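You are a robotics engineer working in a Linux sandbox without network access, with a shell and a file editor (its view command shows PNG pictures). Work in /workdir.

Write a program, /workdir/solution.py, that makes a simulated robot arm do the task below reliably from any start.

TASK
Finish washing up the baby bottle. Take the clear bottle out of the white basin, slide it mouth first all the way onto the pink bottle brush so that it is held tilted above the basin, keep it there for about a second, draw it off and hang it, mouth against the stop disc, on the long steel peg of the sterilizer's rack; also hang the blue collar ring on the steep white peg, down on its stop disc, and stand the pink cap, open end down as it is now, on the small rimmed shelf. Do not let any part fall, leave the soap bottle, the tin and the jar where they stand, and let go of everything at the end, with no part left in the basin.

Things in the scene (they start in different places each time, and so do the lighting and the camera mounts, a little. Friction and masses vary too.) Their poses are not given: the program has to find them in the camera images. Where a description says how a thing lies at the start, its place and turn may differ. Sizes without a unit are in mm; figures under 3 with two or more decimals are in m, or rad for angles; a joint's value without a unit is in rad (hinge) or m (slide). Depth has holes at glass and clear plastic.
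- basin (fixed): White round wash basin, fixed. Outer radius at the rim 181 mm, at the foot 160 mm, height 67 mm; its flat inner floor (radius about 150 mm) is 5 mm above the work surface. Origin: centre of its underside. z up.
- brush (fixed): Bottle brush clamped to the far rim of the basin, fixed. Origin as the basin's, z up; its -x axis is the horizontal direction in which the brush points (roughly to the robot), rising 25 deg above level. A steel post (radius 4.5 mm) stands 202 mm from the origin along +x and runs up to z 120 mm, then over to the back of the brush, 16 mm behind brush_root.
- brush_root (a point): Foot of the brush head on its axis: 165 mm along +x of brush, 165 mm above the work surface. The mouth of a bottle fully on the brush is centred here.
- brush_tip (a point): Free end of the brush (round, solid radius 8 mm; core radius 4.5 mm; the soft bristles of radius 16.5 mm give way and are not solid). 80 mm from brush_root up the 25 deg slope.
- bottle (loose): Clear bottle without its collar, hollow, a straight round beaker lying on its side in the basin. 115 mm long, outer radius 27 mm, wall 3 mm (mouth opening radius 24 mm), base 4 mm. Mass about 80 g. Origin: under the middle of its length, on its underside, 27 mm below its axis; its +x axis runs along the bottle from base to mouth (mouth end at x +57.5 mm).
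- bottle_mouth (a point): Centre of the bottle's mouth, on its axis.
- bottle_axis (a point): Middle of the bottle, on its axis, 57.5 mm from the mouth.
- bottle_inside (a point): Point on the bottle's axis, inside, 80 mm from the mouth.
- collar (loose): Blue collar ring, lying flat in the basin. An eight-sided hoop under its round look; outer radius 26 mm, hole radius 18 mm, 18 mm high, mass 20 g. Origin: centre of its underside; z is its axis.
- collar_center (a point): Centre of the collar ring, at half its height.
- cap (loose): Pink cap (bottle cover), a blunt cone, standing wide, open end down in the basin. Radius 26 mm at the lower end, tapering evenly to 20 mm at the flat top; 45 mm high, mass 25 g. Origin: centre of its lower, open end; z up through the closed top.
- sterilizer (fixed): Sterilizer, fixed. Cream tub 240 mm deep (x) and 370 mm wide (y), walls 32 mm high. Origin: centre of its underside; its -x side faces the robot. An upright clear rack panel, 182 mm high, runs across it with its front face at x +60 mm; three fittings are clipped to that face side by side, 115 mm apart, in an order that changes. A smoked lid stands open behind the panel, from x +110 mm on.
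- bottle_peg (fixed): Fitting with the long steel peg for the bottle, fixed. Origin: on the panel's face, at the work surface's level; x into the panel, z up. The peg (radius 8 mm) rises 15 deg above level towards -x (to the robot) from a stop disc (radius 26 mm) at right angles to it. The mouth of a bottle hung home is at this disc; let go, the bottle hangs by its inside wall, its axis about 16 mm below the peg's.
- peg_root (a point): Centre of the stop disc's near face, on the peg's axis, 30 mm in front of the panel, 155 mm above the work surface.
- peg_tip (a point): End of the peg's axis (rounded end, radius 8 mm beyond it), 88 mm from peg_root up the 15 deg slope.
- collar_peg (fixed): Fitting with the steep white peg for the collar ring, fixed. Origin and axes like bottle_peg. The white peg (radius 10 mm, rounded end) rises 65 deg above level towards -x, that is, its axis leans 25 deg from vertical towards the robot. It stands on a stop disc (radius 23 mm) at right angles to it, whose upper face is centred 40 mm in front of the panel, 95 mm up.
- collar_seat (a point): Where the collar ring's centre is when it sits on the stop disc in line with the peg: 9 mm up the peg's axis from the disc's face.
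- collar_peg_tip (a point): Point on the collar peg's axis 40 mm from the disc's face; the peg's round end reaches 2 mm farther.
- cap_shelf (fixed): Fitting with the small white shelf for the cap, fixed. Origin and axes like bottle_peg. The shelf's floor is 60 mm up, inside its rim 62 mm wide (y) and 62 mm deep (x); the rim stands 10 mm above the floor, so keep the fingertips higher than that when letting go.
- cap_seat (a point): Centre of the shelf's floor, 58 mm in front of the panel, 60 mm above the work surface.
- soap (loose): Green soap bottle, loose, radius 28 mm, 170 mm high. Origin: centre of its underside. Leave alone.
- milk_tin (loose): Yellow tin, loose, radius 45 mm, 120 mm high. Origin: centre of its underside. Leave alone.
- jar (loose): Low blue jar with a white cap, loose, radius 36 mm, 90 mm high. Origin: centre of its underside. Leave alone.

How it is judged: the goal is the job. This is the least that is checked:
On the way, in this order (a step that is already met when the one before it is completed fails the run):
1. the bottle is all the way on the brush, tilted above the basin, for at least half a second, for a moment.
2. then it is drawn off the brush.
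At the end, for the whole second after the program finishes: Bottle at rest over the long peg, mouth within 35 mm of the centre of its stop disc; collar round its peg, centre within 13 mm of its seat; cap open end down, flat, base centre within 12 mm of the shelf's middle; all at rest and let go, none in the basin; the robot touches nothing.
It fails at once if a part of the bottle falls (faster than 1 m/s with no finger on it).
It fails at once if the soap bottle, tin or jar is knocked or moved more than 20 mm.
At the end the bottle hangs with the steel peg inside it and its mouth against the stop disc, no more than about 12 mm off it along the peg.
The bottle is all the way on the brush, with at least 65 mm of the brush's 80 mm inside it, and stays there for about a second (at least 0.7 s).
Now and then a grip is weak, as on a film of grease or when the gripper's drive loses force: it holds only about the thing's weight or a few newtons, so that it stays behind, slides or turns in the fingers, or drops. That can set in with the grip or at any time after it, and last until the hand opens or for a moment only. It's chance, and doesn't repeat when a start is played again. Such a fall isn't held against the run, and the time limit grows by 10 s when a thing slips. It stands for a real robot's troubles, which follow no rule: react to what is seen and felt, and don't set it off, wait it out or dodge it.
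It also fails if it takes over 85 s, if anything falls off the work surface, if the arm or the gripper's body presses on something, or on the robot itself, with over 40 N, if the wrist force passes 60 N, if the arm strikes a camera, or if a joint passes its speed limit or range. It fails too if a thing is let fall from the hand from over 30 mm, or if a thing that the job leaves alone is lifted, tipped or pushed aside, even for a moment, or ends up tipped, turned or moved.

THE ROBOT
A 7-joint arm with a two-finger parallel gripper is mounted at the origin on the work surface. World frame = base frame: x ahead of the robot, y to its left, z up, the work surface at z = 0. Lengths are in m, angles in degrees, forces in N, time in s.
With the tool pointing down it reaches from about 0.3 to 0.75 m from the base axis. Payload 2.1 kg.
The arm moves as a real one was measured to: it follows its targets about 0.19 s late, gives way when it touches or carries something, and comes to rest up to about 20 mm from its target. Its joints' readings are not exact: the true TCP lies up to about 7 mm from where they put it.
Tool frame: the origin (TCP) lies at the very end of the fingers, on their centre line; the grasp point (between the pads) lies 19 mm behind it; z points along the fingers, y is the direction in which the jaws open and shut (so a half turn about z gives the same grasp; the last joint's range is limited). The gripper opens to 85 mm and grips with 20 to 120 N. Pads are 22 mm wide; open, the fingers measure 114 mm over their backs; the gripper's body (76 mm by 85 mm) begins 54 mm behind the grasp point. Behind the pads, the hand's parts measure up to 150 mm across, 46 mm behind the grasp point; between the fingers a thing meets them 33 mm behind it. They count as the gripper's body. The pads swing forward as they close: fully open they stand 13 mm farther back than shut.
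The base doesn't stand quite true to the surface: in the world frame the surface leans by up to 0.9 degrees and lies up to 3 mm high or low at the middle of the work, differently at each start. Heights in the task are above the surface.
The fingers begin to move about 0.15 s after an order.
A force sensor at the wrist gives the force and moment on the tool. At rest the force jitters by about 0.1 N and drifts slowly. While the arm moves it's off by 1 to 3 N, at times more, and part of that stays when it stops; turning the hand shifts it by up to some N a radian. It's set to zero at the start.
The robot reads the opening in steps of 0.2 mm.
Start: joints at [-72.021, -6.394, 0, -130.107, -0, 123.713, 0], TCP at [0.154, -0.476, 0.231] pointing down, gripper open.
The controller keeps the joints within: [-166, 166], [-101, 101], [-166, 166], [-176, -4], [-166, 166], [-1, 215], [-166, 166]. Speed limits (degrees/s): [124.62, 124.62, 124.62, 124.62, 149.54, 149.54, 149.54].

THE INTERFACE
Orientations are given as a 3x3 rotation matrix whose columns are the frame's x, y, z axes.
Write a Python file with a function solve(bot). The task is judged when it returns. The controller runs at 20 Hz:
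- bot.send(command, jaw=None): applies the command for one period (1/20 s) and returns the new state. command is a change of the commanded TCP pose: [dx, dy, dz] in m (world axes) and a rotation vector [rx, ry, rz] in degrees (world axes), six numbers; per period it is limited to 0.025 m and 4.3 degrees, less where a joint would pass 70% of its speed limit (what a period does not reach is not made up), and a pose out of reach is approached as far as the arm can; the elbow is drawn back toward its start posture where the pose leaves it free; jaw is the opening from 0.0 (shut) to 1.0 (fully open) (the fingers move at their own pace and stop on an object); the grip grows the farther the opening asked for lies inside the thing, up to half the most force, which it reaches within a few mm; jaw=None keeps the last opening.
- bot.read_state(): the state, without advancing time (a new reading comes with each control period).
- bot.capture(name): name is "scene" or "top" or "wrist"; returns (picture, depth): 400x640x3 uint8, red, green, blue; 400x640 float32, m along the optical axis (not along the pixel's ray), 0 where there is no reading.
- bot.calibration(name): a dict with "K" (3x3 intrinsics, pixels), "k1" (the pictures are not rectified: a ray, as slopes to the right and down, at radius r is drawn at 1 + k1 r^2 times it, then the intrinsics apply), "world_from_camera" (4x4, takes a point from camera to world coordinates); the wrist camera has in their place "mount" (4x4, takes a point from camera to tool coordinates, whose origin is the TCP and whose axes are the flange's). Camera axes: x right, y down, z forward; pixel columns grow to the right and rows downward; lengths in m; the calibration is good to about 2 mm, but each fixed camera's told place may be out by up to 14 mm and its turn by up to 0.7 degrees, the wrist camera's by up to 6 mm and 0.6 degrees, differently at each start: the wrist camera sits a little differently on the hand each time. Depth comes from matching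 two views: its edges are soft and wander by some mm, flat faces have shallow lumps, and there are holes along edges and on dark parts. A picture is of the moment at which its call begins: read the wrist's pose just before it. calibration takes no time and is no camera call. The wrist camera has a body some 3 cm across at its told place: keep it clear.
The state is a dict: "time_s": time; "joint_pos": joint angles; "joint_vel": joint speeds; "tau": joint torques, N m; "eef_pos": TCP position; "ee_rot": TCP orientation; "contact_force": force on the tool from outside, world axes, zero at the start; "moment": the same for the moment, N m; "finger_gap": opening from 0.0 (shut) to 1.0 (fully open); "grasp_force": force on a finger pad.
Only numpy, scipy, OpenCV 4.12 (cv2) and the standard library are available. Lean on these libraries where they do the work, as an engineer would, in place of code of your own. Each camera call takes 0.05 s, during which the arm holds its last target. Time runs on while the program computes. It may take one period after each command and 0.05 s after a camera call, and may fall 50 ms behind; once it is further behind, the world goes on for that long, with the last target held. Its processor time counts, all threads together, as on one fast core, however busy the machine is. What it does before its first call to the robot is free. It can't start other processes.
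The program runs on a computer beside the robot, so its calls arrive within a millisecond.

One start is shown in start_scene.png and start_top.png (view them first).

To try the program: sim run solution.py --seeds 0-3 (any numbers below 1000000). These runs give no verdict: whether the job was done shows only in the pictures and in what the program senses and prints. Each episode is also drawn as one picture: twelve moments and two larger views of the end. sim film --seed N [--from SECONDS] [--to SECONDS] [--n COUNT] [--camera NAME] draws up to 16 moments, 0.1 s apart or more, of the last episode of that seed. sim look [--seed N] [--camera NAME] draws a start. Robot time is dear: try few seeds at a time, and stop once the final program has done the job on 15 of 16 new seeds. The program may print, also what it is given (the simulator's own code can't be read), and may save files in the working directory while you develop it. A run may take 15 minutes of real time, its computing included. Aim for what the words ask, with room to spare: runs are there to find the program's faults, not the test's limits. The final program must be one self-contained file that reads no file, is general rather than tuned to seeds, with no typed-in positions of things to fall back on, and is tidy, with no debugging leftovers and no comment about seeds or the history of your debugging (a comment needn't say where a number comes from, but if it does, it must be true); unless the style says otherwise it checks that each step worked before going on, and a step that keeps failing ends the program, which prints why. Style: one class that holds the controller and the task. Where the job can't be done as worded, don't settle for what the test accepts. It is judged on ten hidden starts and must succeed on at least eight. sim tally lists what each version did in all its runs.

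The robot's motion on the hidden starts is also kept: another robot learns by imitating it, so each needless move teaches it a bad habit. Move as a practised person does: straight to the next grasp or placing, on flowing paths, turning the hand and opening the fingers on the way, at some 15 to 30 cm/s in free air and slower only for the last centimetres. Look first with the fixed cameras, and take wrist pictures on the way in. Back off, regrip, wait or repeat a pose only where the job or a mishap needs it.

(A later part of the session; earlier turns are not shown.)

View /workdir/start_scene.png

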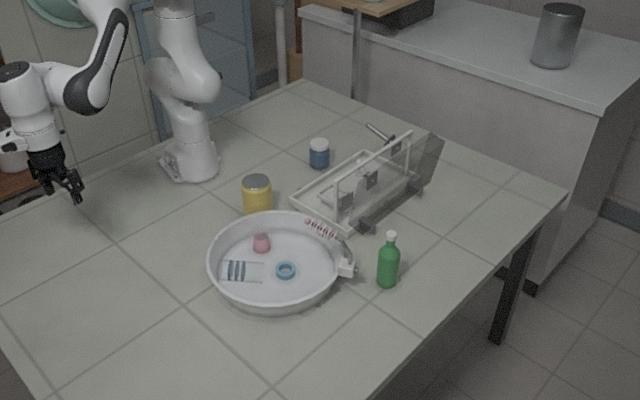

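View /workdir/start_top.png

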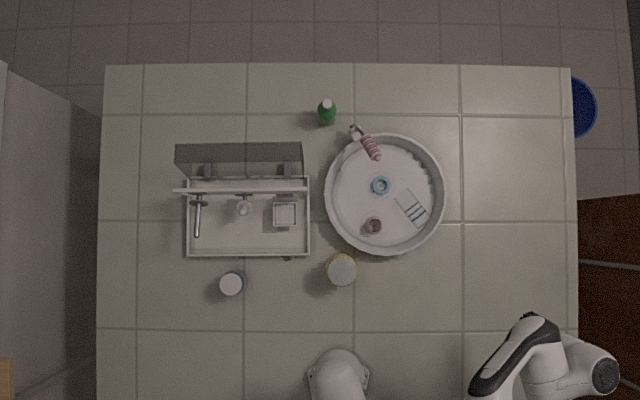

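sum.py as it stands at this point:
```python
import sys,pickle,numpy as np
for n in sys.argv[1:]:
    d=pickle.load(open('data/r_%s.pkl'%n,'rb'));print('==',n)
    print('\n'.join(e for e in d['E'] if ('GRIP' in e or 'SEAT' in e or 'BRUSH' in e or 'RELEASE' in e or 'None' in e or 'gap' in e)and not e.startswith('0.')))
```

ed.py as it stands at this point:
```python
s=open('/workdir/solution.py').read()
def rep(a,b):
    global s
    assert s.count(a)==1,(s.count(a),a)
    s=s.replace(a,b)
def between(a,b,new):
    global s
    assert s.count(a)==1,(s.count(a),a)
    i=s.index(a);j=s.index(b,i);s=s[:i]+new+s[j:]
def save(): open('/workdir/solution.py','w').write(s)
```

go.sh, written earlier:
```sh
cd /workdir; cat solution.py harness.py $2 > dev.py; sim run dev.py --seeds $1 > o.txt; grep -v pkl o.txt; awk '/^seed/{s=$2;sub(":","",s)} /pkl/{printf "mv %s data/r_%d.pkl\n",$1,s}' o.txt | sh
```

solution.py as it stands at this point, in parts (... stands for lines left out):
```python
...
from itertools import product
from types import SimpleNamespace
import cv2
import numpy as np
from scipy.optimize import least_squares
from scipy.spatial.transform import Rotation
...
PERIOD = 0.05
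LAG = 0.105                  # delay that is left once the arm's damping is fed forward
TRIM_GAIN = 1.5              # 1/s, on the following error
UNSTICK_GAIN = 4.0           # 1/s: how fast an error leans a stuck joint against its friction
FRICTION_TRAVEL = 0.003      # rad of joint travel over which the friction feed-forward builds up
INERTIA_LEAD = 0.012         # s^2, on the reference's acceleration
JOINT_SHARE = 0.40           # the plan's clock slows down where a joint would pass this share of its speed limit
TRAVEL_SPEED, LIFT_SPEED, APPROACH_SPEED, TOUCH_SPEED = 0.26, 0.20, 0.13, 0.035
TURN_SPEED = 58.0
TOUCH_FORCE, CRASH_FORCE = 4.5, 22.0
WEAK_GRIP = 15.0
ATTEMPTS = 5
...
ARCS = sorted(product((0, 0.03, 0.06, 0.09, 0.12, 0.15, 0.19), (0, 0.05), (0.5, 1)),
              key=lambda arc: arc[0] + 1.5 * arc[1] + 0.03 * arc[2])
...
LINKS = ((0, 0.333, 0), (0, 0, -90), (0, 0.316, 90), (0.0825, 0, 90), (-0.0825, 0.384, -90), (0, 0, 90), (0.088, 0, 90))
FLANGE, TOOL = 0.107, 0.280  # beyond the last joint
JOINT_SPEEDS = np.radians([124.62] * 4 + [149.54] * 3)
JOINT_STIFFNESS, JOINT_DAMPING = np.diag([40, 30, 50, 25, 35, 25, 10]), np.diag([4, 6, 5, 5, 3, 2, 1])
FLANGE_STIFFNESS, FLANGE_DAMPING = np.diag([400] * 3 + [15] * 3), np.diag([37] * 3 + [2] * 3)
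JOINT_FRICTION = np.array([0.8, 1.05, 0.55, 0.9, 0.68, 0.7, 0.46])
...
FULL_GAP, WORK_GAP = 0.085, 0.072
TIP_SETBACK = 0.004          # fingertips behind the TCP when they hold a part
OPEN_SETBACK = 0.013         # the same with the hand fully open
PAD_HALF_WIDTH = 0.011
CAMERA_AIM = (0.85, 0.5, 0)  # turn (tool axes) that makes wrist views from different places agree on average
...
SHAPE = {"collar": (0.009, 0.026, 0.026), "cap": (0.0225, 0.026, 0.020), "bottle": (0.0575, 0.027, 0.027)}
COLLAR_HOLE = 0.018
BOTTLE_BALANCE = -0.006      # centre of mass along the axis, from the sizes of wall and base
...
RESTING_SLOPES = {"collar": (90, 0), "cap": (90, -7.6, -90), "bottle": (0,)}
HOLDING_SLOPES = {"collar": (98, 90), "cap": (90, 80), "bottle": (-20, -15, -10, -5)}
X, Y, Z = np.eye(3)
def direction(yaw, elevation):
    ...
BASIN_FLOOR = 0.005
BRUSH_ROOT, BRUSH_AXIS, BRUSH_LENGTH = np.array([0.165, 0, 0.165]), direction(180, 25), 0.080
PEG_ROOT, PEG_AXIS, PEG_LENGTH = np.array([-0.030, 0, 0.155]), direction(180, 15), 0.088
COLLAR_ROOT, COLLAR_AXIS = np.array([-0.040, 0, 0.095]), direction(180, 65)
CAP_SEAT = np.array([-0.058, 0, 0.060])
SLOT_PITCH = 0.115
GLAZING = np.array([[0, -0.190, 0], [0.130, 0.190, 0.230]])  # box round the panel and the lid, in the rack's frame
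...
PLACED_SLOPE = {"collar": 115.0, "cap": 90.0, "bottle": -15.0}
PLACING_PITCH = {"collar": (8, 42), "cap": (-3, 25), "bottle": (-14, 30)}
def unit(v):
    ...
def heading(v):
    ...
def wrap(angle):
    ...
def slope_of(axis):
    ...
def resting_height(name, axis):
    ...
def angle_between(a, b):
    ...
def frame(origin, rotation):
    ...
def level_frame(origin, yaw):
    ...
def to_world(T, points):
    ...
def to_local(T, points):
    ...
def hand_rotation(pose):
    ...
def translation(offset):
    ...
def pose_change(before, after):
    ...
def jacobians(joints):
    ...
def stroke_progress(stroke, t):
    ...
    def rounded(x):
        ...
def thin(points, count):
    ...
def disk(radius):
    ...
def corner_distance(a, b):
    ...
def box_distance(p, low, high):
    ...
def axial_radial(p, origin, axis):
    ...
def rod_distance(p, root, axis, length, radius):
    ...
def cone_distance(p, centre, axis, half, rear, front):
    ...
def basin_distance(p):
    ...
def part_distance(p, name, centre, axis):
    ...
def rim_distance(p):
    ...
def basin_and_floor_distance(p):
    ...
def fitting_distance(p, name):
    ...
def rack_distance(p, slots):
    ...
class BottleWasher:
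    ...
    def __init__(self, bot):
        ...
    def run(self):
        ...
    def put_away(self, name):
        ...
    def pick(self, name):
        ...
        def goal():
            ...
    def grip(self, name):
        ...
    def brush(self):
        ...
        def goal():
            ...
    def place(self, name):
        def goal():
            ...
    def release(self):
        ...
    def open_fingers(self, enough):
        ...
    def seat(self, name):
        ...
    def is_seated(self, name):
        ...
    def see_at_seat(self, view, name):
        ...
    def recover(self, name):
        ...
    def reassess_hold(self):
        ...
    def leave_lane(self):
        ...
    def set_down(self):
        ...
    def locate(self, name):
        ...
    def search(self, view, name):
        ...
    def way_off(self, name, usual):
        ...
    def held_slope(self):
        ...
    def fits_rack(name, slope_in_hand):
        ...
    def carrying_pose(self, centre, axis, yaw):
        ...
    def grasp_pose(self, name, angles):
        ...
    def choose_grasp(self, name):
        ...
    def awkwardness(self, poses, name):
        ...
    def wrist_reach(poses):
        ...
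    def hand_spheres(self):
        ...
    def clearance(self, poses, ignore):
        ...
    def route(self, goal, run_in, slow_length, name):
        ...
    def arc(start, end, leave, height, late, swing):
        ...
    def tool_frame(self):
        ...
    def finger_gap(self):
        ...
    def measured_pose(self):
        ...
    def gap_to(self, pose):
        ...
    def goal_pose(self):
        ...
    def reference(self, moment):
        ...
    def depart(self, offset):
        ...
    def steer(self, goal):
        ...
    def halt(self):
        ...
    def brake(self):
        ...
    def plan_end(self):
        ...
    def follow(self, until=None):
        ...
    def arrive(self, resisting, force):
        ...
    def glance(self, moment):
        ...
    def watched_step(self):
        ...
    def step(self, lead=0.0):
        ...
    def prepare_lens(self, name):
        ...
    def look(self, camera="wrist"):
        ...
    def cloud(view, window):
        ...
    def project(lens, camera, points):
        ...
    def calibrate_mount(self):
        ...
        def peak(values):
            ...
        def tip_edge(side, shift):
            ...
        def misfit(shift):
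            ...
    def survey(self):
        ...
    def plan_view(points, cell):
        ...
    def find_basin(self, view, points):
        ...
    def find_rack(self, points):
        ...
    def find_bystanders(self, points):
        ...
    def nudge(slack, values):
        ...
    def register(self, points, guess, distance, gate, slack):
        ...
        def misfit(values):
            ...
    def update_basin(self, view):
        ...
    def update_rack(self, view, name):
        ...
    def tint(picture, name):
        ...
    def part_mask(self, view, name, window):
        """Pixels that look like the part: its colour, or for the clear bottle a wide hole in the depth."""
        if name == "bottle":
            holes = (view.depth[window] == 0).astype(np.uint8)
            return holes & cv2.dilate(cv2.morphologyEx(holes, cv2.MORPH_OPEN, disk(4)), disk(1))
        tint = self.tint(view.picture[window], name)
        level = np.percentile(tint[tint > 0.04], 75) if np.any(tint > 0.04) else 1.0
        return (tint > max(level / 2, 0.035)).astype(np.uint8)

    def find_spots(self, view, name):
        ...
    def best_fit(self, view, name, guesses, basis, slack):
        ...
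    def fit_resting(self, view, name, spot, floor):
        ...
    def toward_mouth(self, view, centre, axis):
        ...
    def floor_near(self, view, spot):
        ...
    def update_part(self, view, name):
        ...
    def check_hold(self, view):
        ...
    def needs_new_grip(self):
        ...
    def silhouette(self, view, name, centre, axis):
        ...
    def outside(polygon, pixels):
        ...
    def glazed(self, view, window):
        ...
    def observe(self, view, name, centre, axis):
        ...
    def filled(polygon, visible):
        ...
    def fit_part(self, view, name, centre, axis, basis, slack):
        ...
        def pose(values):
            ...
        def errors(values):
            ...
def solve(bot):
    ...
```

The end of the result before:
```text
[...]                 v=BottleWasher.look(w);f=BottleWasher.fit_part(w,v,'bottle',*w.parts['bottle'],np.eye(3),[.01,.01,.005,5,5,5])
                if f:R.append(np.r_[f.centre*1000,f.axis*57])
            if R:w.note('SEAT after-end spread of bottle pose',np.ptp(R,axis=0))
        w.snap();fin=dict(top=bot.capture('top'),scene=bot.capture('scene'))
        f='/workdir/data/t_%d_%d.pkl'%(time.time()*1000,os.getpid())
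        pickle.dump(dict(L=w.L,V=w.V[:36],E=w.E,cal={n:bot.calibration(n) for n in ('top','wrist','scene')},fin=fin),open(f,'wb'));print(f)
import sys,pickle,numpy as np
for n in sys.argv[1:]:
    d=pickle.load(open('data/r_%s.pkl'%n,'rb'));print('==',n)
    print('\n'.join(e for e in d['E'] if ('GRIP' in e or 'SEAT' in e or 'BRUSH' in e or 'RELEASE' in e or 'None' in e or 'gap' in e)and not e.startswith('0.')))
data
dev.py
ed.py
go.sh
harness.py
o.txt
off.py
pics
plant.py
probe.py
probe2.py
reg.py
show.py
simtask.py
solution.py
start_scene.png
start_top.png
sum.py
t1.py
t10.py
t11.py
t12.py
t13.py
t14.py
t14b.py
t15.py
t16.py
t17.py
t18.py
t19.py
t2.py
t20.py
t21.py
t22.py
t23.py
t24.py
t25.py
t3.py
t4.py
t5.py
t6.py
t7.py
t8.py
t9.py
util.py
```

```bash
cd /workdir && export OMP_NUM_THREADS=1 OPENBLAS_NUM_THREADS=1; time sh go.sh 13-16; python3 sum.py 13 14 15 16
```

```text
seed 13: ran (39.32 s, 0.12 s of it while the program computed)
  peaks (forces smoothed over 0.04 s; joint_speed as a share of its limit): {'wrist_N': 8.87, 'joint_speed': 0.48}
  printed:
    4.2 s, collar: the grip has gone weak
    Done: the bottle is brushed, and bottle, collar and cap are on the rack.
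seed 14: ran (33.42 s, 0.17 s of it while the program computed)
  peaks (forces smoothed over 0.04 s; joint_speed as a share of its limit): {'wrist_N': 9.01, 'joint_speed': 0.37}
  printed:
    Done: the bottle is brushed, and bottle, collar and cap are on the rack.
seed 15: ran (32.67 s, 0.07 s of it while the program computed)
  peaks (forces smoothed over 0.04 s; joint_speed as a share of its limit): {'wrist_N': 9.29, 'joint_speed': 0.5}
  printed:
    17.1 s, cap: it does not sit right in its place
    Done: the bottle is brushed, and bottle, collar and cap are on the rack.
seed 16: ran (35.93 s, 0.07 s of it while the program computed)
  peaks (forces smoothed over 0.04 s; joint_speed as a share of its limit): {'wrist_N': 9.47, 'joint_speed': 0.52}
  printed:
    Done: the bottle is brushed, and bottle, collar and cap are on the rack.
seed 13 drawn, picture: /workdir/pics/film_49_13.png
seed 14 drawn, picture: /workdir/pics/film_49_14.png
seed 15 drawn, picture: /workdir/pics/film_49_15.png
seed 16 drawn, picture: /workdir/pics/film_49_16.png
4 run
== 13
3.32 GRIP collar [11.4 -8.   0. ] err [ 1.  -0.4  0.6] [ 0.3 -0.  -0.1] F [ 1.1 -1.  -0.1]
3.72  gap 48.6 force 64.0 [-1.5 -0.  -5.5]
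6.07 RELEASE err [ 0.7 -0.6  1.5] [0.2 1.  0. ] F [ 1.5 -1.1  0.1] [ 0.1 -0.  -7.2] 97.0
8.87 GRIP collar [ 9.3 -8.   0.6] err [0.1 0.1 0.1] [-0.  -0.   0.1] F [ 0.9 -0.9  0.1]
9.27  gap 48.8 force 62.0 [-1.1 -0.  -5.7]
13.07 RELEASE err [-0.4  0.4  1.9] [-0.   0.   0.1] F [-3.9 -3.3  7.1] [ 0.3  0.  -7. ] 97.9
13.77 SEAT collar True [-5.9  0.6 -2.2] out 0.5 ang 0.7
16.92 GRIP cap [-9.1 10.   0. ] err [ 0.3 -1.3 -0.2] [-0.   0.  -0.1] F [ 0.8 -0.9  0.1]
17.37  gap 43.9 force 60.5 [-1.8 -0.  -8.2]
22.17 RELEASE err [1.9 1.1 2.5] [-0.   0.4 -0. ] F [ 1.1 -1.7  2.7] [-0.3 -0.  -9.6] 79.9
22.87 SEAT cap True [ 3.   0.8 -0.2] out -0.2 ang 0.5
26.92 GRIP bottle [39.4 20.  10. ] err [-0.1 -0.5 -1.7] [ 0.2 -0.1  0.1] F [ 1.7 -1.3 -0.4]
27.27  gap 52.2 force 62.6 [  4.6  -0.  -14.5]
31.17   BRUSH tip [0.3 1.5 0. ] 0.09 [0.6 0.2 0.1] [-0.3  0.  -0.1] F [ 0.9 -0.9 -0.7]
36.37 RELEASE err [-0.6  0.3 -1. ] [-0.2  0.1 -0.1] F [ 0.1 -1.1 -1.2] [  6.3  -0.  -15.2] -21.0
37.07 SEAT bottle True [ 0.3  1.5 -4.7] out -1.5 ang 0.4
37.82 SEAT after-end spread of bottle pose [0.1 0.2 0.7 0.2 0.3 0.6]
== 14
3.17 GRIP collar [ 5.9 -8.   0. ] err [ 1.  -0.2  0.4] [ 0.3  0.  -0.1] F [ 0.3  0.4 -0.3]
3.57  gap 49.5 force 62.0 [-1.3 -0.  -5.7]
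7.87 RELEASE err [0.2 1.5 2.3] [-0.1  0.2 -0.1] F [-2.7 -0.2  4.2] [-0.4  0.  -7. ] 98.4
8.57 SEAT collar True [-4.3  1.2 -2.7] out -0.6 ang 0.8
12.07 GRIP cap [6.4 0.  0. ] err [-0.1 -1.  -0.4] [ 0.1 -0.1 -0.1] F [ 0.2  0.1 -0.4]
12.52  gap 43.9 force 60.4 [-1.4 -0.  -7.2]
16.87 RELEASE err [1.7 0.4 2.6] [-0.2  0.3 -0.2] F [-0.7 -0.8  3.7] [ 0.7 -0.  -9.9] 91.4
17.57 SEAT cap True [ 2.5 -0.7 -1.1] out -1.1 ang 1.7
21.37 GRIP bottle [-43.4  20.    0. ] err [ 0.9  0.6 -1.1] [ 0.1  0.1 -0. ] F [ 0.3  0.1 -0.1]
21.72  gap 52.8 force 62.8 [  3.9   0.  -14.1]
25.87   BRUSH tip [-3.7 -0.5  0. ] 0.10 [0.  0.4 0.2] [ 0.1 -0.1  0.1] F [-0.2  0.3 -1.2]
30.42 RELEASE err [ 0.1  0.3 -0.7] [-0.   0.1 -0. ] F [-0.3  0.2 -1. ] [  4.4  -0.  -14.9] -19.7
31.12 SEAT bottle True [ 0.3 -0.1 -4. ] out -1.3 ang 0.2
31.87 SEAT after-end spread of bottle pose [0.1 0.2 0.7 0.2 0.3 1. ]
== 15
3.38 GRIP collar [ 7.3 -8.   0. ] err [ 1.2 -0.   0.1] [0.2 0.  0. ] F [-1.3 -0.2 -0.1]
3.77  gap 49.5 force 62.0 [-1.6 -0.  -5.6]
8.12 RELEASE err [-0.6  0.8  1.9] [-0.2  0.1  0. ] F [-4.3 -0.9  3.4] [-0.8  0.  -7.3] 99.5
8.82 SEAT collar True [-4.2 -0.  -1.9] out 0.0 ang 1.0
12.22 GRIP cap [-6.7  0.   0. ] err [ 0.1 -0.7 -0.3] [ 0.  -0.  -0.2] F [-1.1 -0.4  0.6]
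12.68  gap 43.8 force 60.4 [-1.7 -0.  -7.4]
16.38 RELEASE err [0.9 0.6 2.3] [ 0.1  0.2 -0. ] F [-1.4 -0.4  1.1] [-0.7  0.  -9.9] 91.8
17.07 SEAT cap False [-0.4  1.5 -5.1] out -5.1 ang 17.8
21.12 GRIP bottle [43.3 20.   0. ] err [ 0.6 -0.6 -1.2] [ 0.1 -0.  -0. ] F [-1.4 -0.7 -0.1]
21.48  gap 52.8 force 62.8 [  4.5  -0.  -14. ]
25.52   BRUSH tip [-5.4 -1.9  0. ] 0.10 [0.3 0.4 0. ] [ 0.  -0.1 -0.1] F [-1.   0.1 -1. ]
29.77 RELEASE err [ 0.1  0.3 -0.8] [-0.   0.1  0. ] F [-1.2 -0.4 -0.8] [  5.4   0.  -14.2] -19.2
30.48 SEAT bottle True [ 1.2  0.2 -4.9] out -2.4 ang 0.4
31.23 SEAT after-end spread of bottle pose [0.1 0.1 0.8 0.2 0.3 0.9]
== 16
3.17 GRIP collar [-28.7  -8.    0. ] err [1.2 0.2 0.3] [0.1 0.  0. ] F [ 0.5 -0.1 -0. ]
3.58  gap 48.6 force 64.0 [-1.7  0.  -5.7]
7.92 RELEASE err [-0.4  1.8  1.1] [-0.   0.1  0.1] F [0.6 0.8 1.3] [-1.5  0.  -7.6] 98.9
8.62 SEAT collar True [-4.   2.3 -2.6] out -0.7 ang 0.6
12.88 GRIP cap [-1.7  0.   0. ] err [-0.5 -1.8 -0.2] [ 0.1 -0.1 -0.1] F [1.  0.9 0. ]
13.32  gap 43.9 force 60.4 [-1.6 -0.  -7.1]
18.52 RELEASE err [1.1 0.1 2.8] [-0.2  0.3 -0.2] F [ 0.1 -0.5  8.1] [  0.1  -0.  -10.2] 90.1
19.23 SEAT cap True [ 3.5  0.4 -1. ] out -1.0 ang 1.7
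23.77 GRIP bottle [ 9.7 20.   0. ] err [-0.3 -0.9 -1.5] [ 0.1 -0.1  0.1] F [1.  1.2 1.1]
24.12  gap 52.8 force 62.8 [  4.5  -0.  -14.7]
27.88   BRUSH tip [-3.3 -1.4  0. ] 0.18 [ 0.6 -0.2 -0.3] [-0.2  0.  -0. ] F [ 1.1  0.5 -0.9]
33.02 RELEASE err [-0.5  0.9 -0.8] [-0.1  0.   0. ] F [ 1.1  0.9 -0.7] [  5.6  -0.  -11.5] -18.3
33.73 SEAT bottle True [-0.1  0.7 -4.1] out -0.9 ang 0.3
34.48 SEAT after-end spread of bottle pose [0.1 0.3 0.6 0.2 0.5 0.9]

real	1m3.473s
user	0m0.038s
sys	0m0.022s
```

```bash
cd /workdir && export OMP_NUM_THREADS=1; python3 show.py 13 | head -40; python3 - <<E
import pickle,numpy as np
d=pickle.load(open('data/r_13.pkl','rb'))
print([(round(s['time_s'],2),round(float(s['grasp_force']),1),round(s['finger_gap']*85,1),round(s['eef_pos'][2]*1000)) for _,s,_ in d['L'] if 3.5<s['time_s']<6.3])
d=pickle.load(open('data/r_15.pkl','rb'))
print([(i,round(v['state']['time_s'],2)) for i,v in enumerate(d['V'])])
print('\n'.join(e for e in d['E'] if 15<float(e.split()[0])<20))
E
```

View /workdir/pics/film_49_15.png

```text
0.05   fit 1 bottle d [1.7 1.2 0. ] ang 39.1 mis 0.4 match 0.92
0.05   fit 1 bottle d [1.4 1.  0. ] ang 20.8 mis 0.4 match 0.92
0.05   fit 1 bottle d [1.4 1.  0. ] ang 80.8 mis 0.4 match 0.92
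0.05 route 4 ms
1.77   basin 2 [-16.8 -16.    3.9]
1.77   fit 2 collar d [0.9 2.2 0. ] ang 0.0 mis 0.5 match 0.68
2.62   fit 3 collar d [ 1.3 -1.1  0. ] ang 0.0 mis 0.5 match 0.64
3.32 GRIP collar [11.4 -8.   0. ] err [ 1.  -0.4  0.6] [ 0.3 -0.  -0.1] F [ 1.1 -1.  -0.1]
3.72  gap 48.6 force 64.0 [-1.5 -0.  -5.5]
3.72 route 0 ms
4.47   fit 4 collar d [1.7 0.4 1.5] ang 0.8 mis 0.6 match 0.62
4.47 route 0 ms
6.07 RELEASE err [ 0.7 -0.6  1.5] [0.2 1.  0. ] F [ 1.5 -1.1  0.1] [ 0.1 -0.  -7.2] 97.0
7.27   fit 5 collar d [-0.3 -0.  -1.1] ang 0.6 mis 0.5 match 0.63
7.27 route 4 ms
7.52   basin 6 [ 1.6  0.  -0.8]
7.52   fit 6 collar d [ 0.  -0.1  0. ] ang 0.0 mis 0.5 match 0.63
8.17   fit 7 collar d [0.1 0.  0. ] ang 0.0 mis 0.4 match 0.65
8.87 GRIP collar [ 9.3 -8.   0.6] err [0.1 0.1 0.1] [-0.  -0.   0.1] F [ 0.9 -0.9  0.1]
9.27  gap 48.8 force 62.0 [-1.1 -0.  -5.7]
9.27 route 0 ms
9.82   fit 8 collar d [1.5 0.2 1. ] ang 0.5 mis 0.6 match 0.63
11.67   rack 9 [-0.3  2.7  1.2] h 57.5
11.67   fit 9 collar d [0.2 0.  0.2] ang 0.1 mis 0.6 match 0.61
12.27   rack 10 [ 2.1 -0.1 -1. ] h 46.9
12.27   fit 10 collar d [-0.1 -0.  -0.2] ang 0.5 mis 0.5 match 0.63
13.07 halt
13.07 RELEASE err [-0.4  0.4  1.9] [-0.   0.   0.1] F [-3.9 -3.3  7.1] [ 0.3  0.  -7. ] 97.9
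13.77   rack 11 [ 0.6  0.2 -0. ] h 13.3
13.77   fit 11 collar d [-5.9 -0.6 -2.2] ang 0.7 mis 0.5 match 0.55
13.77 SEAT collar True [-5.9  0.6 -2.2] out 0.5 ang 0.7
13.77 route 4 ms
15.47   basin 12 [ 1.8  3.4 -0.6]
15.47   fit 12 cap d [8.2 1.4 0. ] ang 0.0 mis 0.8 match 0.67
16.22   fit 13 cap d [-0.7 -0.9  0. ] ang 0.0 mis 0.7 match 0.72
16.92 GRIP cap [-9.1 10.   0. ] err [ 0.3 -1.3 -0.2] [-0.   0.  -0.1] F [ 0.8 -0.9  0.1]
17.37  gap 43.9 force 60.5 [-1.8 -0.  -8.2]
17.37 route 21 ms
17.92   fit 14 cap d [ 1.  -0.2  1.1] ang 0.3 mis 0.3 match 0.56
20.57   rack 15 [ 0.7  1.  -1.8] h 165.8
[(3.52, 0.0, 66.3, 9), (3.57, 0.0, 59.2, 9), (3.62, 0.0, 51.7, 9), (3.67, 64.0, 48.6, 11), (3.72, 64.0, 48.6, 11), (3.77, 64.0, 48.6, 11), (3.82, 63.8, 48.6, 11), (3.87, 63.8, 48.6, 11), (3.92, 9.5, 50.0, 11), (3.97, 3.5, 50.0, 13), (4.02, 2.7, 50.2, 15), (4.07, 2.5, 50.2, 19), (4.12, 2.5, 50.2, 24), (4.17, 2.5, 50.2, 31), (4.22, 2.5, 50.2, 38), (4.27, 2.5, 50.2, 46), (4.32, 2.5, 50.2, 54), (4.37, 2.5, 50.2, 62), (4.42, 2.5, 50.2, 67), (4.47, 2.5, 50.2, 69), (4.57, 2.5, 50.2, 70), (4.62, 2.5, 50.2, 69), (4.67, 2.5, 50.2, 69), (4.72, 2.5, 50.2, 69), (4.77, 2.5, 50.2, 69), (4.82, 2.5, 50.2, 69), (4.87, 2.5, 50.2, 69), (4.92, 2.5, 50.2, 68), (4.97, 2.5, 50.2, 68), (5.02, 2.5, 50.2, 68), (5.07, 2.5, 50.2, 67), (5.12, 2.5, 50.2, 66), (5.17, 2.5, 50.2, 63), (5.22, 2.5, 50.2, 61), (5.27, 2.5, 50.2, 57), (5.32, 2.5, 50.2, 53), (5.37, 2.5, 50.2, 48), (5.42, 2.5, 50.2, 44), (5.47, 2.5, 50.2, 39), (5.52, 2.5, 50.2, 34), (5.57, 2.5, 50.2, 30), (5.62, 2.5, 50.2, 26), (5.67, 2.5, 50.2, 23), (5.72, 2.5, 50.2, 20), (5.77, 2.5, 50.2, 18), (5.82, 2.5, 50.2, 16), (5.87, 2.5, 50.2, 14), (5.92, 2.5, 50.2, 13), (5.97, 2.5, 50.2, 12), (6.02, 2.5, 50.2, 11), (6.07, 2.5, 50.2, 11), (6.12, 2.5, 50.2, 11), (6.17, 2.5, 50.2, 11), (6.22, 2.5, 50.2, 11), (6.27, 0.0, 55.9, 11)]
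[(0, 0.0), (1, 0.05), (2, 1.82), (3, 2.67), (4, 4.33), (5, 6.67), (6, 7.28), (7, 8.82), (8, 10.78), (9, 11.53), (10, 13.22), (11, 14.78), (12, 15.47), (13, 17.07), (14, 17.68), (15, 19.52), (16, 20.38), (17, 22.02), (18, 23.68), (19, 25.52), (20, 26.88), (21, 27.77), (22, 28.38), (23, 30.48)]
15.47   rack 12 [-2.3  1.3 -1.2] h 57.3
15.47   fit 12 cap d [-0.  -0.  -0.5] ang 0.2 mis 0.3 match 0.43
16.38 RELEASE err [0.9 0.6 2.3] [ 0.1  0.2 -0. ] F [-1.4 -0.4  1.1] [-0.7  0.  -9.9] 91.8
17.07   rack 13 [-1.5  0.4 -0.5] h 7.7
17.07   fit 13 cap d [-0.5  1.4 -5.1] ang 17.8 mis 1.2 match 0.91
17.07 SEAT cap False [-0.4  1.5 -5.1] out -5.1 ang 17.8
17.68   fit 14 cap d [ 3.5 -1.7  3.8] ang 15.0 mis 0.7 match 0.92
17.68 route 8 ms
19.52   basin 15 [-0.9  0.5 -0.9]
19.52   fit 15 bottle d [1.2 7.1 0. ] ang 1.1 mis 0.2 match 0.98
```

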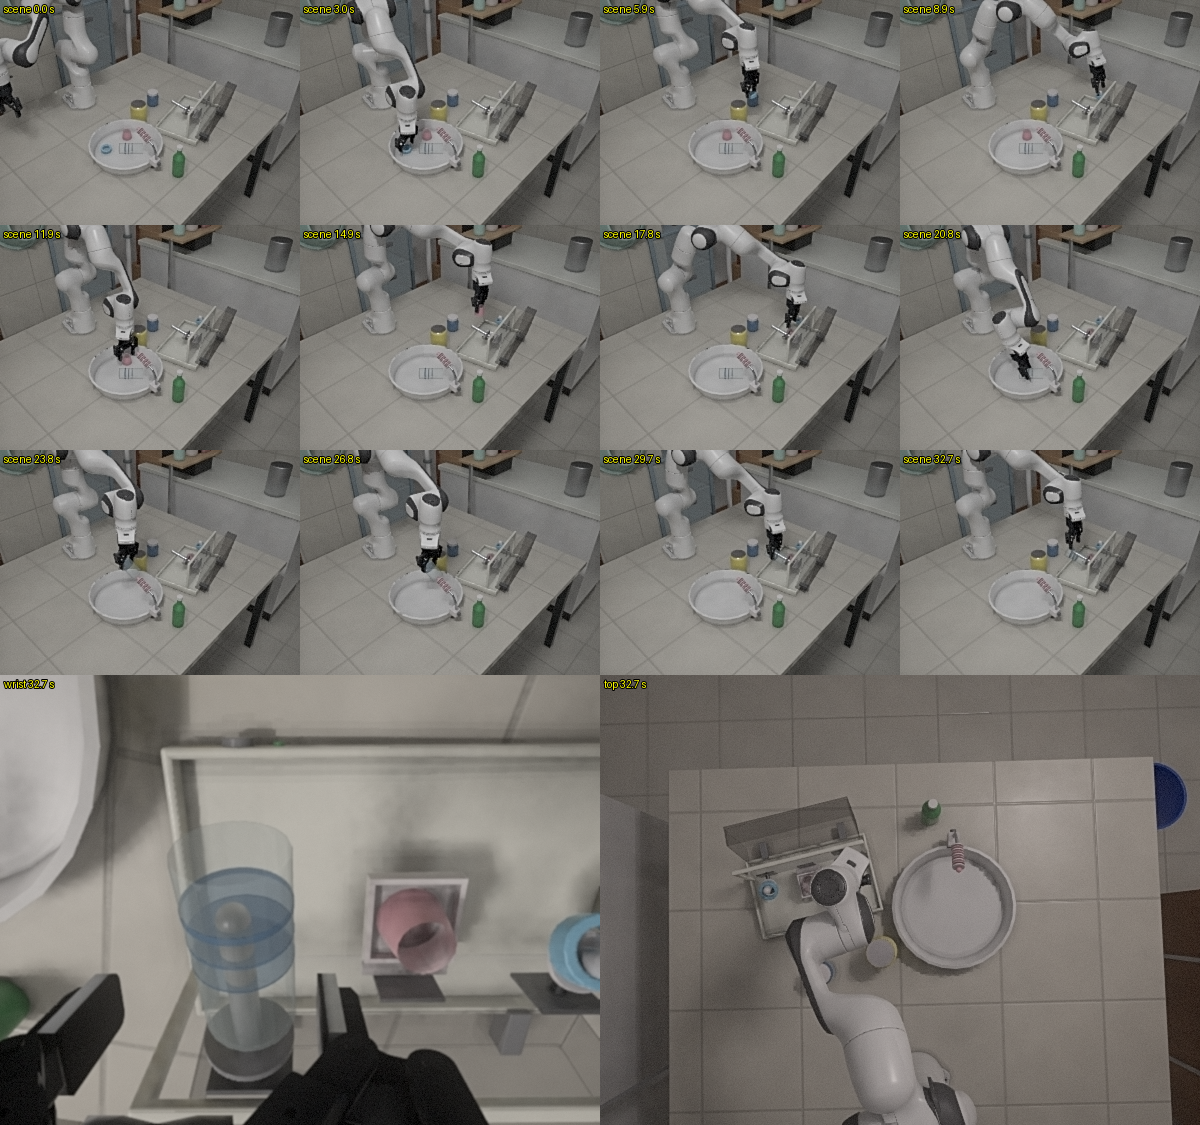

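```bash
cd /workdir && export OMP_NUM_THREADS=1; python3 show.py 15 13 14 >/dev/null; cat show.py reg.py
```

View /workdir/pics/w.png

```text
import sys
from off import *
from types import SimpleNamespace as NS
def load(n): return pickle.load(open('data/r_%s.pkl'%n,'rb'))
def restore(d,i):
    v=d['V'][i];b=Bot({'top':None,'wrist':None,'top_cal':d['cal']['top'],'wrist_cal':d['cal']['wrist']},v['state']);b.pic[v['name']]=(v['picture'],v['depth'])
    w=S.BottleWasher(b)
    for k in ('parts','basin','rack','held','slots','bystanders','mount'): setattr(w,k,v[k])
    if v['name']=='top':w.top_camera=v['camera']
    return w,w.look(v['name'])
if __name__=='__main__':
    d=load(sys.argv[1]);print('\n'.join(d['E']));T=[]
    ids=[int(x) for x in sys.argv[2].split(',')] if len(sys.argv)>2 else range(2,len(d['V']))
    for i in ids:
        w,v=restore(d,i);im=draw(w,v);cv2.putText(im,'%d t=%.1f'%(i,w.state['time_s']),(5,25),0,.8,(0,0,255),2);T.append(im if len(ids)<=9 else cv2.resize(im,(400,250),interpolation=cv2.INTER_AREA))
    n=3 if len(ids)<=9 else 5
    T+=[T[0]*0]*(-len(T)%n);cv2.imwrite('pics/w.png',np.vstack([np.hstack(T[i:i+n]) for i in range(0,len(T),n)]))
    L=d['L'];t=np.array([l[1]['time_s'] for l in L]);c=np.array([l[0] for l in L]);p=np.array([l[1]['eef_pos'] for l in L])
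    cl=np.mean([np.array([np.interp(t-.08+o,t,c[:,k]) for k in range(3)]).T for o in np.linspace(-.01,.01,3)],0)
    plot([('p',p*1000),('speed',np.linalg.norm(np.gradient(p,t,axis=0),axis=1)*100),('err',(p-cl)*1000),('ang',c[:,3:]),('F',[l[1]['contact_force'] for l in L]),('gap/force',[[l[1]['finger_gap']*85,l[1]['grasp_force']] for l in L]),('qd',[l[1]['joint_vel'] for l in L])],t,'pics/m.png',H=180)
from show import *
import re
for n in sys.argv[1:]:
    d=load(n);o=[];seen=set()
    for e in d['E']:
        m=re.search(r'fit (\d+) (\w+)',e)
        if not m or m[1] in seen or int(m[1])<2 or int(m[1])>=len(d['V']):continue
        seen.add(m[1]);w,v=restore(d,int(m[1]));name=m[2];F=[];fp=w.fit_part
        w.fit_part=lambda *a:(F.append(fp(*a)),F[-1])[1]
        try:
            if w.held:w.held.as_gripped=w.held.centre,w.held.axis;w.check_hold(v);k='h'
            elif np.linalg.norm(w.parts[name][0]-w.seat(name)[0])<.03:k='S%d'%w.see_at_seat(v,name)
            else:w.update_part(v,name);k='u'
        except RuntimeError: k='ERR'
        o.append('%s%s:%s '%(m[1],name[:2],k)+('%.1f/%.2f'%(F[0].misfit,F[0].match) if F[0] else 'NONE'))
    print(n,' | '.join(o))
```

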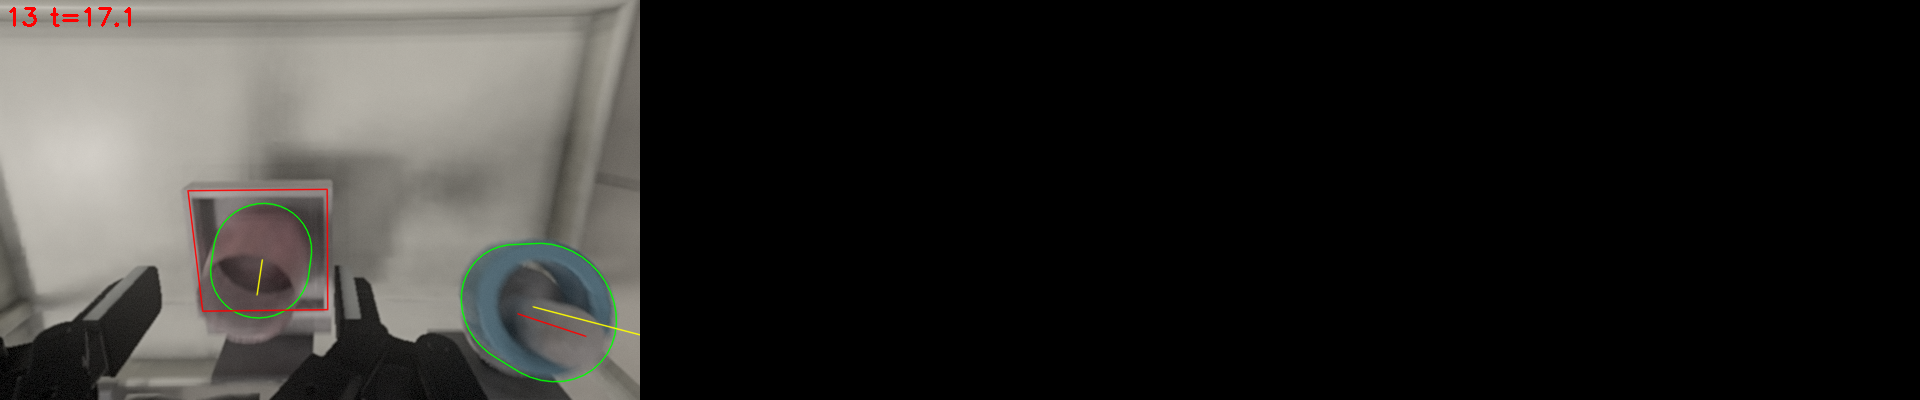

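```bash
cd /workdir && export OMP_NUM_THREADS=1; cat > t26.py <<'E'
from show import *
import re
def pm(share,floor):
    def part_mask(self, view, name, window):
        if name=='bottle': return orig(self,view,name,window)
        tint = self.tint(view.picture[window], name)
        level = np.percentile(tint[tint > 0.04], 75) if np.any(tint > 0.04) else 1.0
        return (tint > max(level *share, floor)).astype(np.uint8)
    return part_mask
orig=S.BottleWasher.part_mask
rows=[]
for n in range(2,17):
    d=load(n);seen=set()
    for e in d['E']:
        m=re.search(r'fit (\d+) (cap)',e)
        if not m or m[1] in seen or int(m[1])<2 or int(m[1])>=len(d['V']):continue
        seen.add(m[1]);w,v=restore(d,int(m[1]));name=m[2]
        p0=dict(w.parts);h0=w.held and (w.held.centre,w.held.axis);o=[]
        for sh in (.5,.4,.33,.25):
            S.BottleWasher.part_mask=pm(sh,.035);w.parts=dict(p0)
            if w.held:
                t=v.tool;c,a=S.to_world(t,h0[0]),t[:3,:3]@h0[1];f=w.fit_part(v,name,c,a,t[:3,:3],[.01,0,.01,0,10,0]);k='h'
            elif np.linalg.norm(w.parts[name][0]-w.seat(name)[0])<.03:
                c,a=w.seat(name)[:2];f=w.fit_part(v,name,c,a,w.rack[:3,:3],[.01,.01,.005,5,5,5]);k='S'
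            else:
                c,a=w.parts[name];f=w.fit_part(v,name,c,a,np.eye(3),[.02,.02,0,0,0,0]);k='u'
            o.append([np.linalg.norm(f.centre-c)*1000,S.angle_between(f.axis,a),f.misfit] if f else [np.nan]*3)
        rows.append((k,n,m[1],np.array(o)))
for k in 'uhS':
    A=np.array([r[3] for r in rows if r[0]==k]);print(k,len(A),'\nmean',np.nanmean(A,0).round(2).tolist(),'\nmax',np.nanmax(A,0).round(2).tolist(),np.isnan(A[:,:,0]).sum(0))
for r in rows:
    if r[0]=='S':print(r[1],r[2],r[3].round(1).tolist())
E
python3 t26.py
```

```text
u 30 
mean [[0.05, 0.0, 0.83], [0.33, 0.0, 0.69], [0.49, 0.0, 0.61], [0.59, 0.0, 0.57]] 
max [[0.5, 0.0, 1.18], [0.68, 0.0, 1.18], [0.83, 0.0, 1.03], [1.63, 0.0, 0.82]] [0 0 0 0]
h 45 
mean [[0.03, 0.04, 0.32], [0.51, 0.36, 0.31], [1.0, 0.43, 0.32], [1.56, 0.56, 0.36]] 
max [[0.23, 0.49, 0.48], [2.2, 1.33, 0.47], [2.34, 1.75, 0.51], [3.13, 1.61, 0.67]] [0 0 0 0]
S 16 
mean [[2.98, 3.02, 0.61], [2.71, 1.44, 0.57], [2.63, 1.26, 0.61], [2.51, 1.28, 0.69]] 
max [[5.34, 17.79, 1.17], [3.74, 4.24, 0.88], [3.66, 2.98, 0.94], [3.64, 2.57, 0.96]] [0 0 0 0]
2 13 [[2.7, 2.5, 0.7], [2.5, 3.1, 0.9], [2.4, 2.9, 0.9], [2.6, 1.6, 1.0]]
3 13 [[2.2, 4.9, 0.6], [2.2, 4.2, 0.5], [1.8, 3.0, 0.4], [1.9, 1.8, 0.5]]
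4 13 [[3.9, 0.9, 0.6], [3.7, 1.2, 0.5], [3.4, 0.8, 0.6], [3.3, 0.4, 0.6]]
5 13 [[1.6, 4.0, 0.6], [1.2, 3.4, 0.6], [0.8, 2.8, 0.6], [0.8, 2.6, 0.7]]
6 17 [[3.0, 1.3, 0.7], [2.5, 0.0, 0.4], [2.2, 0.3, 0.4], [1.8, 0.6, 0.5]]
7 13 [[2.9, 4.2, 0.8], [2.6, 2.4, 0.6], [2.4, 1.4, 0.6], [2.1, 0.9, 0.5]]
8 13 [[2.3, 1.3, 0.6], [2.4, 1.4, 0.6], [2.5, 1.8, 0.7], [2.3, 1.3, 0.9]]
9 13 [[2.9, 1.7, 0.5], [2.8, 1.2, 0.7], [2.9, 1.5, 0.8], [2.8, 1.2, 0.8]]
10 13 [[2.2, 1.1, 0.5], [2.1, 0.5, 0.4], [2.4, 0.3, 0.4], [1.9, 1.0, 0.4]]
11 13 [[3.0, 1.1, 0.4], [3.0, 0.6, 0.3], [2.9, 0.4, 0.4], [2.9, 1.5, 0.6]]
12 21 [[3.1, 1.1, 0.5], [2.9, 1.4, 0.4], [2.8, 0.4, 0.7], [2.8, 0.6, 0.6]]
13 17 [[3.1, 0.5, 0.5], [3.2, 0.9, 0.4], [3.2, 1.2, 0.5], [3.1, 1.3, 0.9]]
14 13 [[2.9, 1.7, 0.4], [2.6, 0.7, 0.6], [2.6, 1.0, 0.7], [2.3, 1.1, 0.8]]
15 13 [[5.3, 17.8, 1.2], [2.9, 0.7, 0.7], [3.0, 1.6, 0.7], [2.8, 1.7, 0.9]]
15 14 [[3.0, 2.6, 0.7], [3.0, 0.8, 0.7], [3.1, 0.6, 0.7], [3.2, 1.7, 0.9]]
16 13 [[3.6, 1.7, 0.6], [3.7, 0.4, 0.6], [3.7, 0.3, 0.7], [3.6, 1.0, 0.7]]
```

```bash
cd /workdir && export OMP_NUM_THREADS=1 OPENBLAS_NUM_THREADS=1; python3 - <<'E'
from ed import *
rep("""        return (tint > max(level / 2, 0.035)).astype(np.uint8)""","""        return (tint > max(level * (0.37 if name == "cap" else 0.5), 0.035)).astype(np.uint8)""")
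save()
E
cat > inj.py <<'E'
Base=Logged
class Logged(Base):
    """Development only: opens the jaws for a moment to imitate a drop."""
    left=0
    def step(s,lead=0.):
        h=s.held
        if h and h.name in DROPS and DROPS[h.name](s):
            del DROPS[h.name];s.left=5;s.wide=h.gap+.006;s.note('SEAT INJECT drop',h.name,s.state['eef_pos']*1000)
        keep=s.opening
        if s.left: s.left-=1;s.opening=s.wide
        super().step(lead);s.opening=keep
def away(s): return np.linalg.norm(s.state['eef_pos'][:2]-s.basin[:2,3])
def torack(s,n): return np.linalg.norm(s.state['eef_pos'][:2]-s.seat(n)[0][:2])
E
(cat inj.py; echo "DROPS={'collar':lambda s:s.state['eef_pos'][2]>.04,'cap':lambda s:s.state['eef_pos'][2]>.05,'bottle':lambda s:s.state['eef_pos'][2]>.03}") > x1.py
sh go.sh 20 x1.py; python3 sum.py 20
```

```text
seed 20: stopped at 51.99 s: the program stopped with an error, or used up its computing time (51.99 s, 0.39 s of it while the program computed)
  peaks (forces smoothed over 0.04 s; joint_speed as a share of its limit): {'wrist_N': 10.15, 'joint_speed': 0.56}
  printed:
    Traceback (most recent call last):
      File "/workdir/dev.py", line 1322, in solve
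        pickle.dump(dict(L=w.L,V=w.V[:36],E=w.E,cal={n:bot.calibration(n) for n in ('top','wrist','scene')},fin=fin),open(f,'wb'));print(f)
        ~~~~~~~~~~~^^^^^^^^^^^^^^^^^^^^^^^^^^^^^^^^^^^^^^^^^^^^^^^^^^^^^^^^^^^^^^^^^^^^^^^^^^^^^^^^^^^^^^^^^^^^^^^^^^^^^^^^^^^^^^^
    OSError: [Errno 27] File too large
    4.8 s, collar: it slipped in the fingers
    18.0 s, cap: the grip has gone weak
    35.5 s, bottle: it slipped in the fingers
    Done: the bottle is brushed, and bottle, collar and cap are on the rack.
seed 20 drawn, picture: /workdir/pics/film_50_20.png
1 run
Traceback (most recent call last):
  File "/workdir/sum.py", line 3, in <module>
    d=pickle.load(open('data/r_%s.pkl'%n,'rb'));print('==',n)
                  ~~~~^^^^^^^^^^^^^^^^^^^^^^^^
FileNotFoundError: [Errno 2] No such file or directory: 'data/r_20.pkl'
```

View /workdir/pics/film_50_20.png

```bash
cd /workdir; ls -la data/t_* | tail -3; ls -la data/r_1[23].pkl; du -sh data
```

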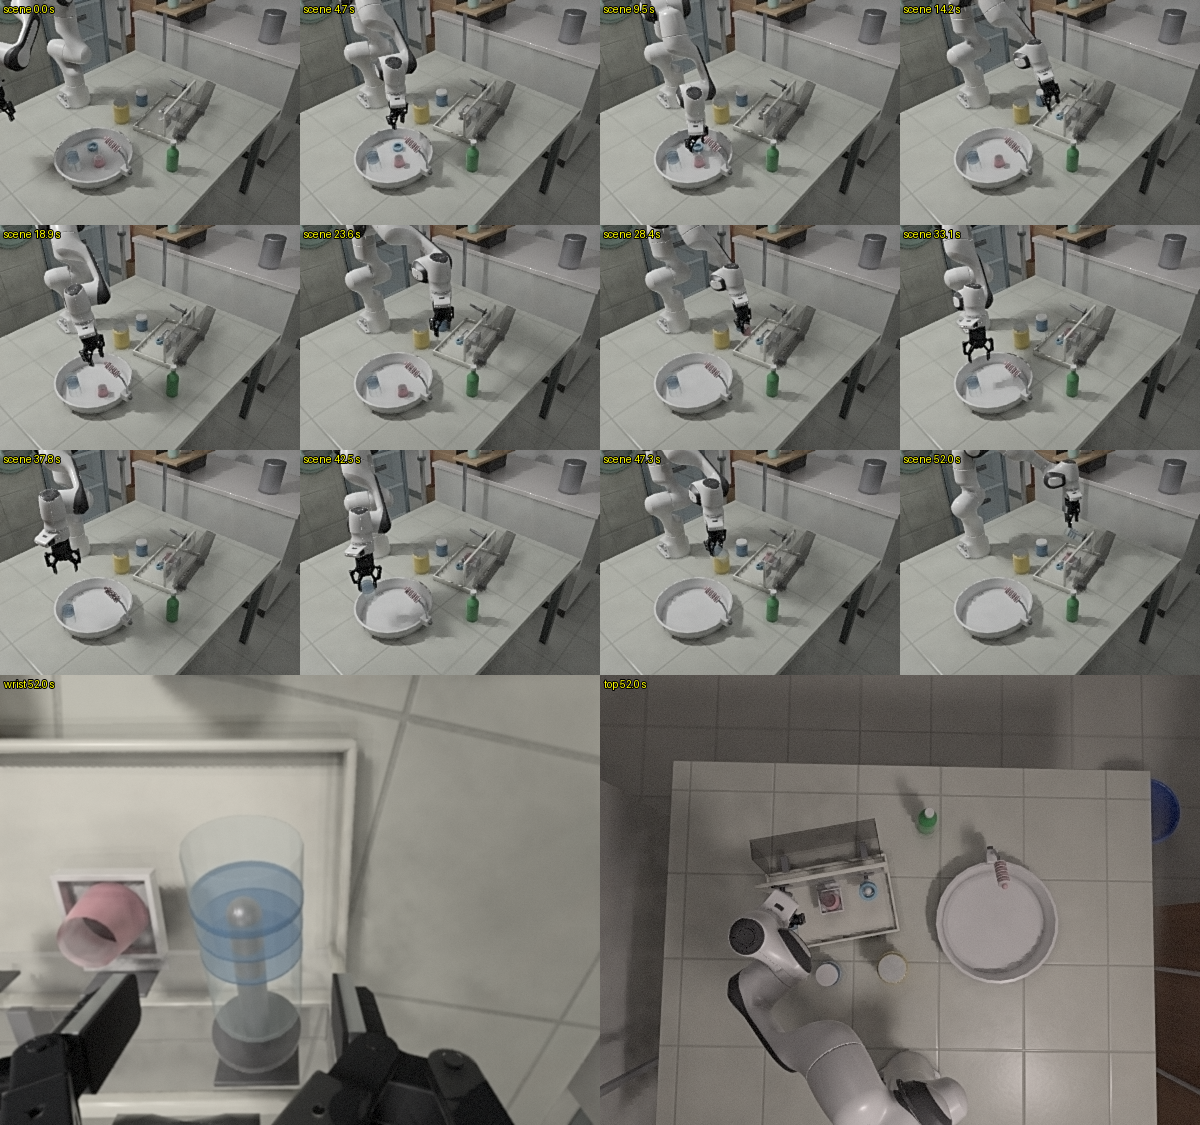

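```text
-rw-r--r-- 1 agent agent 67108864 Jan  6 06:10 data/t_1799215806837_31194.pkl
-rw-r--r-- 1 agent agent 59753106 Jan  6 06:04 data/r_12.pkl
-rw-r--r-- 1 agent agent 52541911 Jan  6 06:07 data/r_13.pkl
998M	data
```

```bash
cd /workdir; export OMP_NUM_THREADS=1 OPENBLAS_NUM_THREADS=1; python3 - <<'E'
import pickle,glob,os
f=glob.glob('data/t_*.pkl')[-1]
u=pickle._Unpickler(open(f,'rb'))
try:u.load()
except Exception as e:print(repr(e))
items=[x for s in u.metastack+[u.stack] for x in s]
V=[x for x in items if isinstance(x,dict) and 'picture' in x and 'mount' in x]
L=[x for x in items if isinstance(x,list) and len(x)>300][0]
print(len(V),len(L),[(i,v['name'],round(v['state']['time_s'],1)) for i,v in enumerate(V)])
d=pickle.load(open('data/r_16.pkl','rb'))
pickle.dump(dict(L=L,V=V,E=[],cal=d['cal']),open('data/r_20.pkl','wb'));os.remove(f)
E
python3 - <<'E'
s=open('/workdir/harness.py').read()
s=s.replace("pickle.dump(dict(L=w.L,V=w.V[:36],","for v in w.V: v['picture']=cv2.imencode('.png',v['picture'])[1];v['depth']=cv2.imencode('.png',(v['depth']*1e4).clip(0,65535).round().astype(np.uint16))[1]\n        pickle.dump(dict(L=w.L,V=w.V[:75],")
open('/workdir/harness.py','w').write(s)
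s=open('/workdir/show.py').read()
s=s.replace("def load(n): return pickle.load(open('data/r_%s.pkl'%n,'rb'))","""def load(n):
    d=pickle.load(open('data/r_%s.pkl'%n,'rb'))
    for v in d['V']:
        if v['picture'].ndim<3: v['picture']=cv2.imdecode(v['picture'],-1);v['depth']=cv2.imdecode(v['depth'],-1).astype(np.float32)*np.float32(1e-4)
    return d""")
open('/workdir/show.py','w').write(s)
E
python3 show.py 20 14,15,16,17,18,19,20,21,22
```

View /workdir/pics/w.png

```text
EOFError()
0 981 []

Traceback (most recent call last):
  File "/workdir/show.py", line 19, in <module>
    w,v=restore(d,i);im=draw(w,v);cv2.putText(im,'%d t=%.1f'%(i,w.state['time_s']),(5,25),0,.8,(0,0,255),2);T.append(im if len(ids)<=9 else cv2.resize(im,(400,250),interpolation=cv2.INTER_AREA))
        ~~~~~~~^^^^^
  File "/workdir/show.py", line 10, in restore
    v=d['V'][i];b=Bot({'top':None,'wrist':None,'top_cal':d['cal']['top'],'wrist_cal':d['cal']['wrist']},v['state']);b.pic[v['name']]=(v['picture'],v['depth'])
      ~~~~~~^^^
IndexError: list index out of range
```

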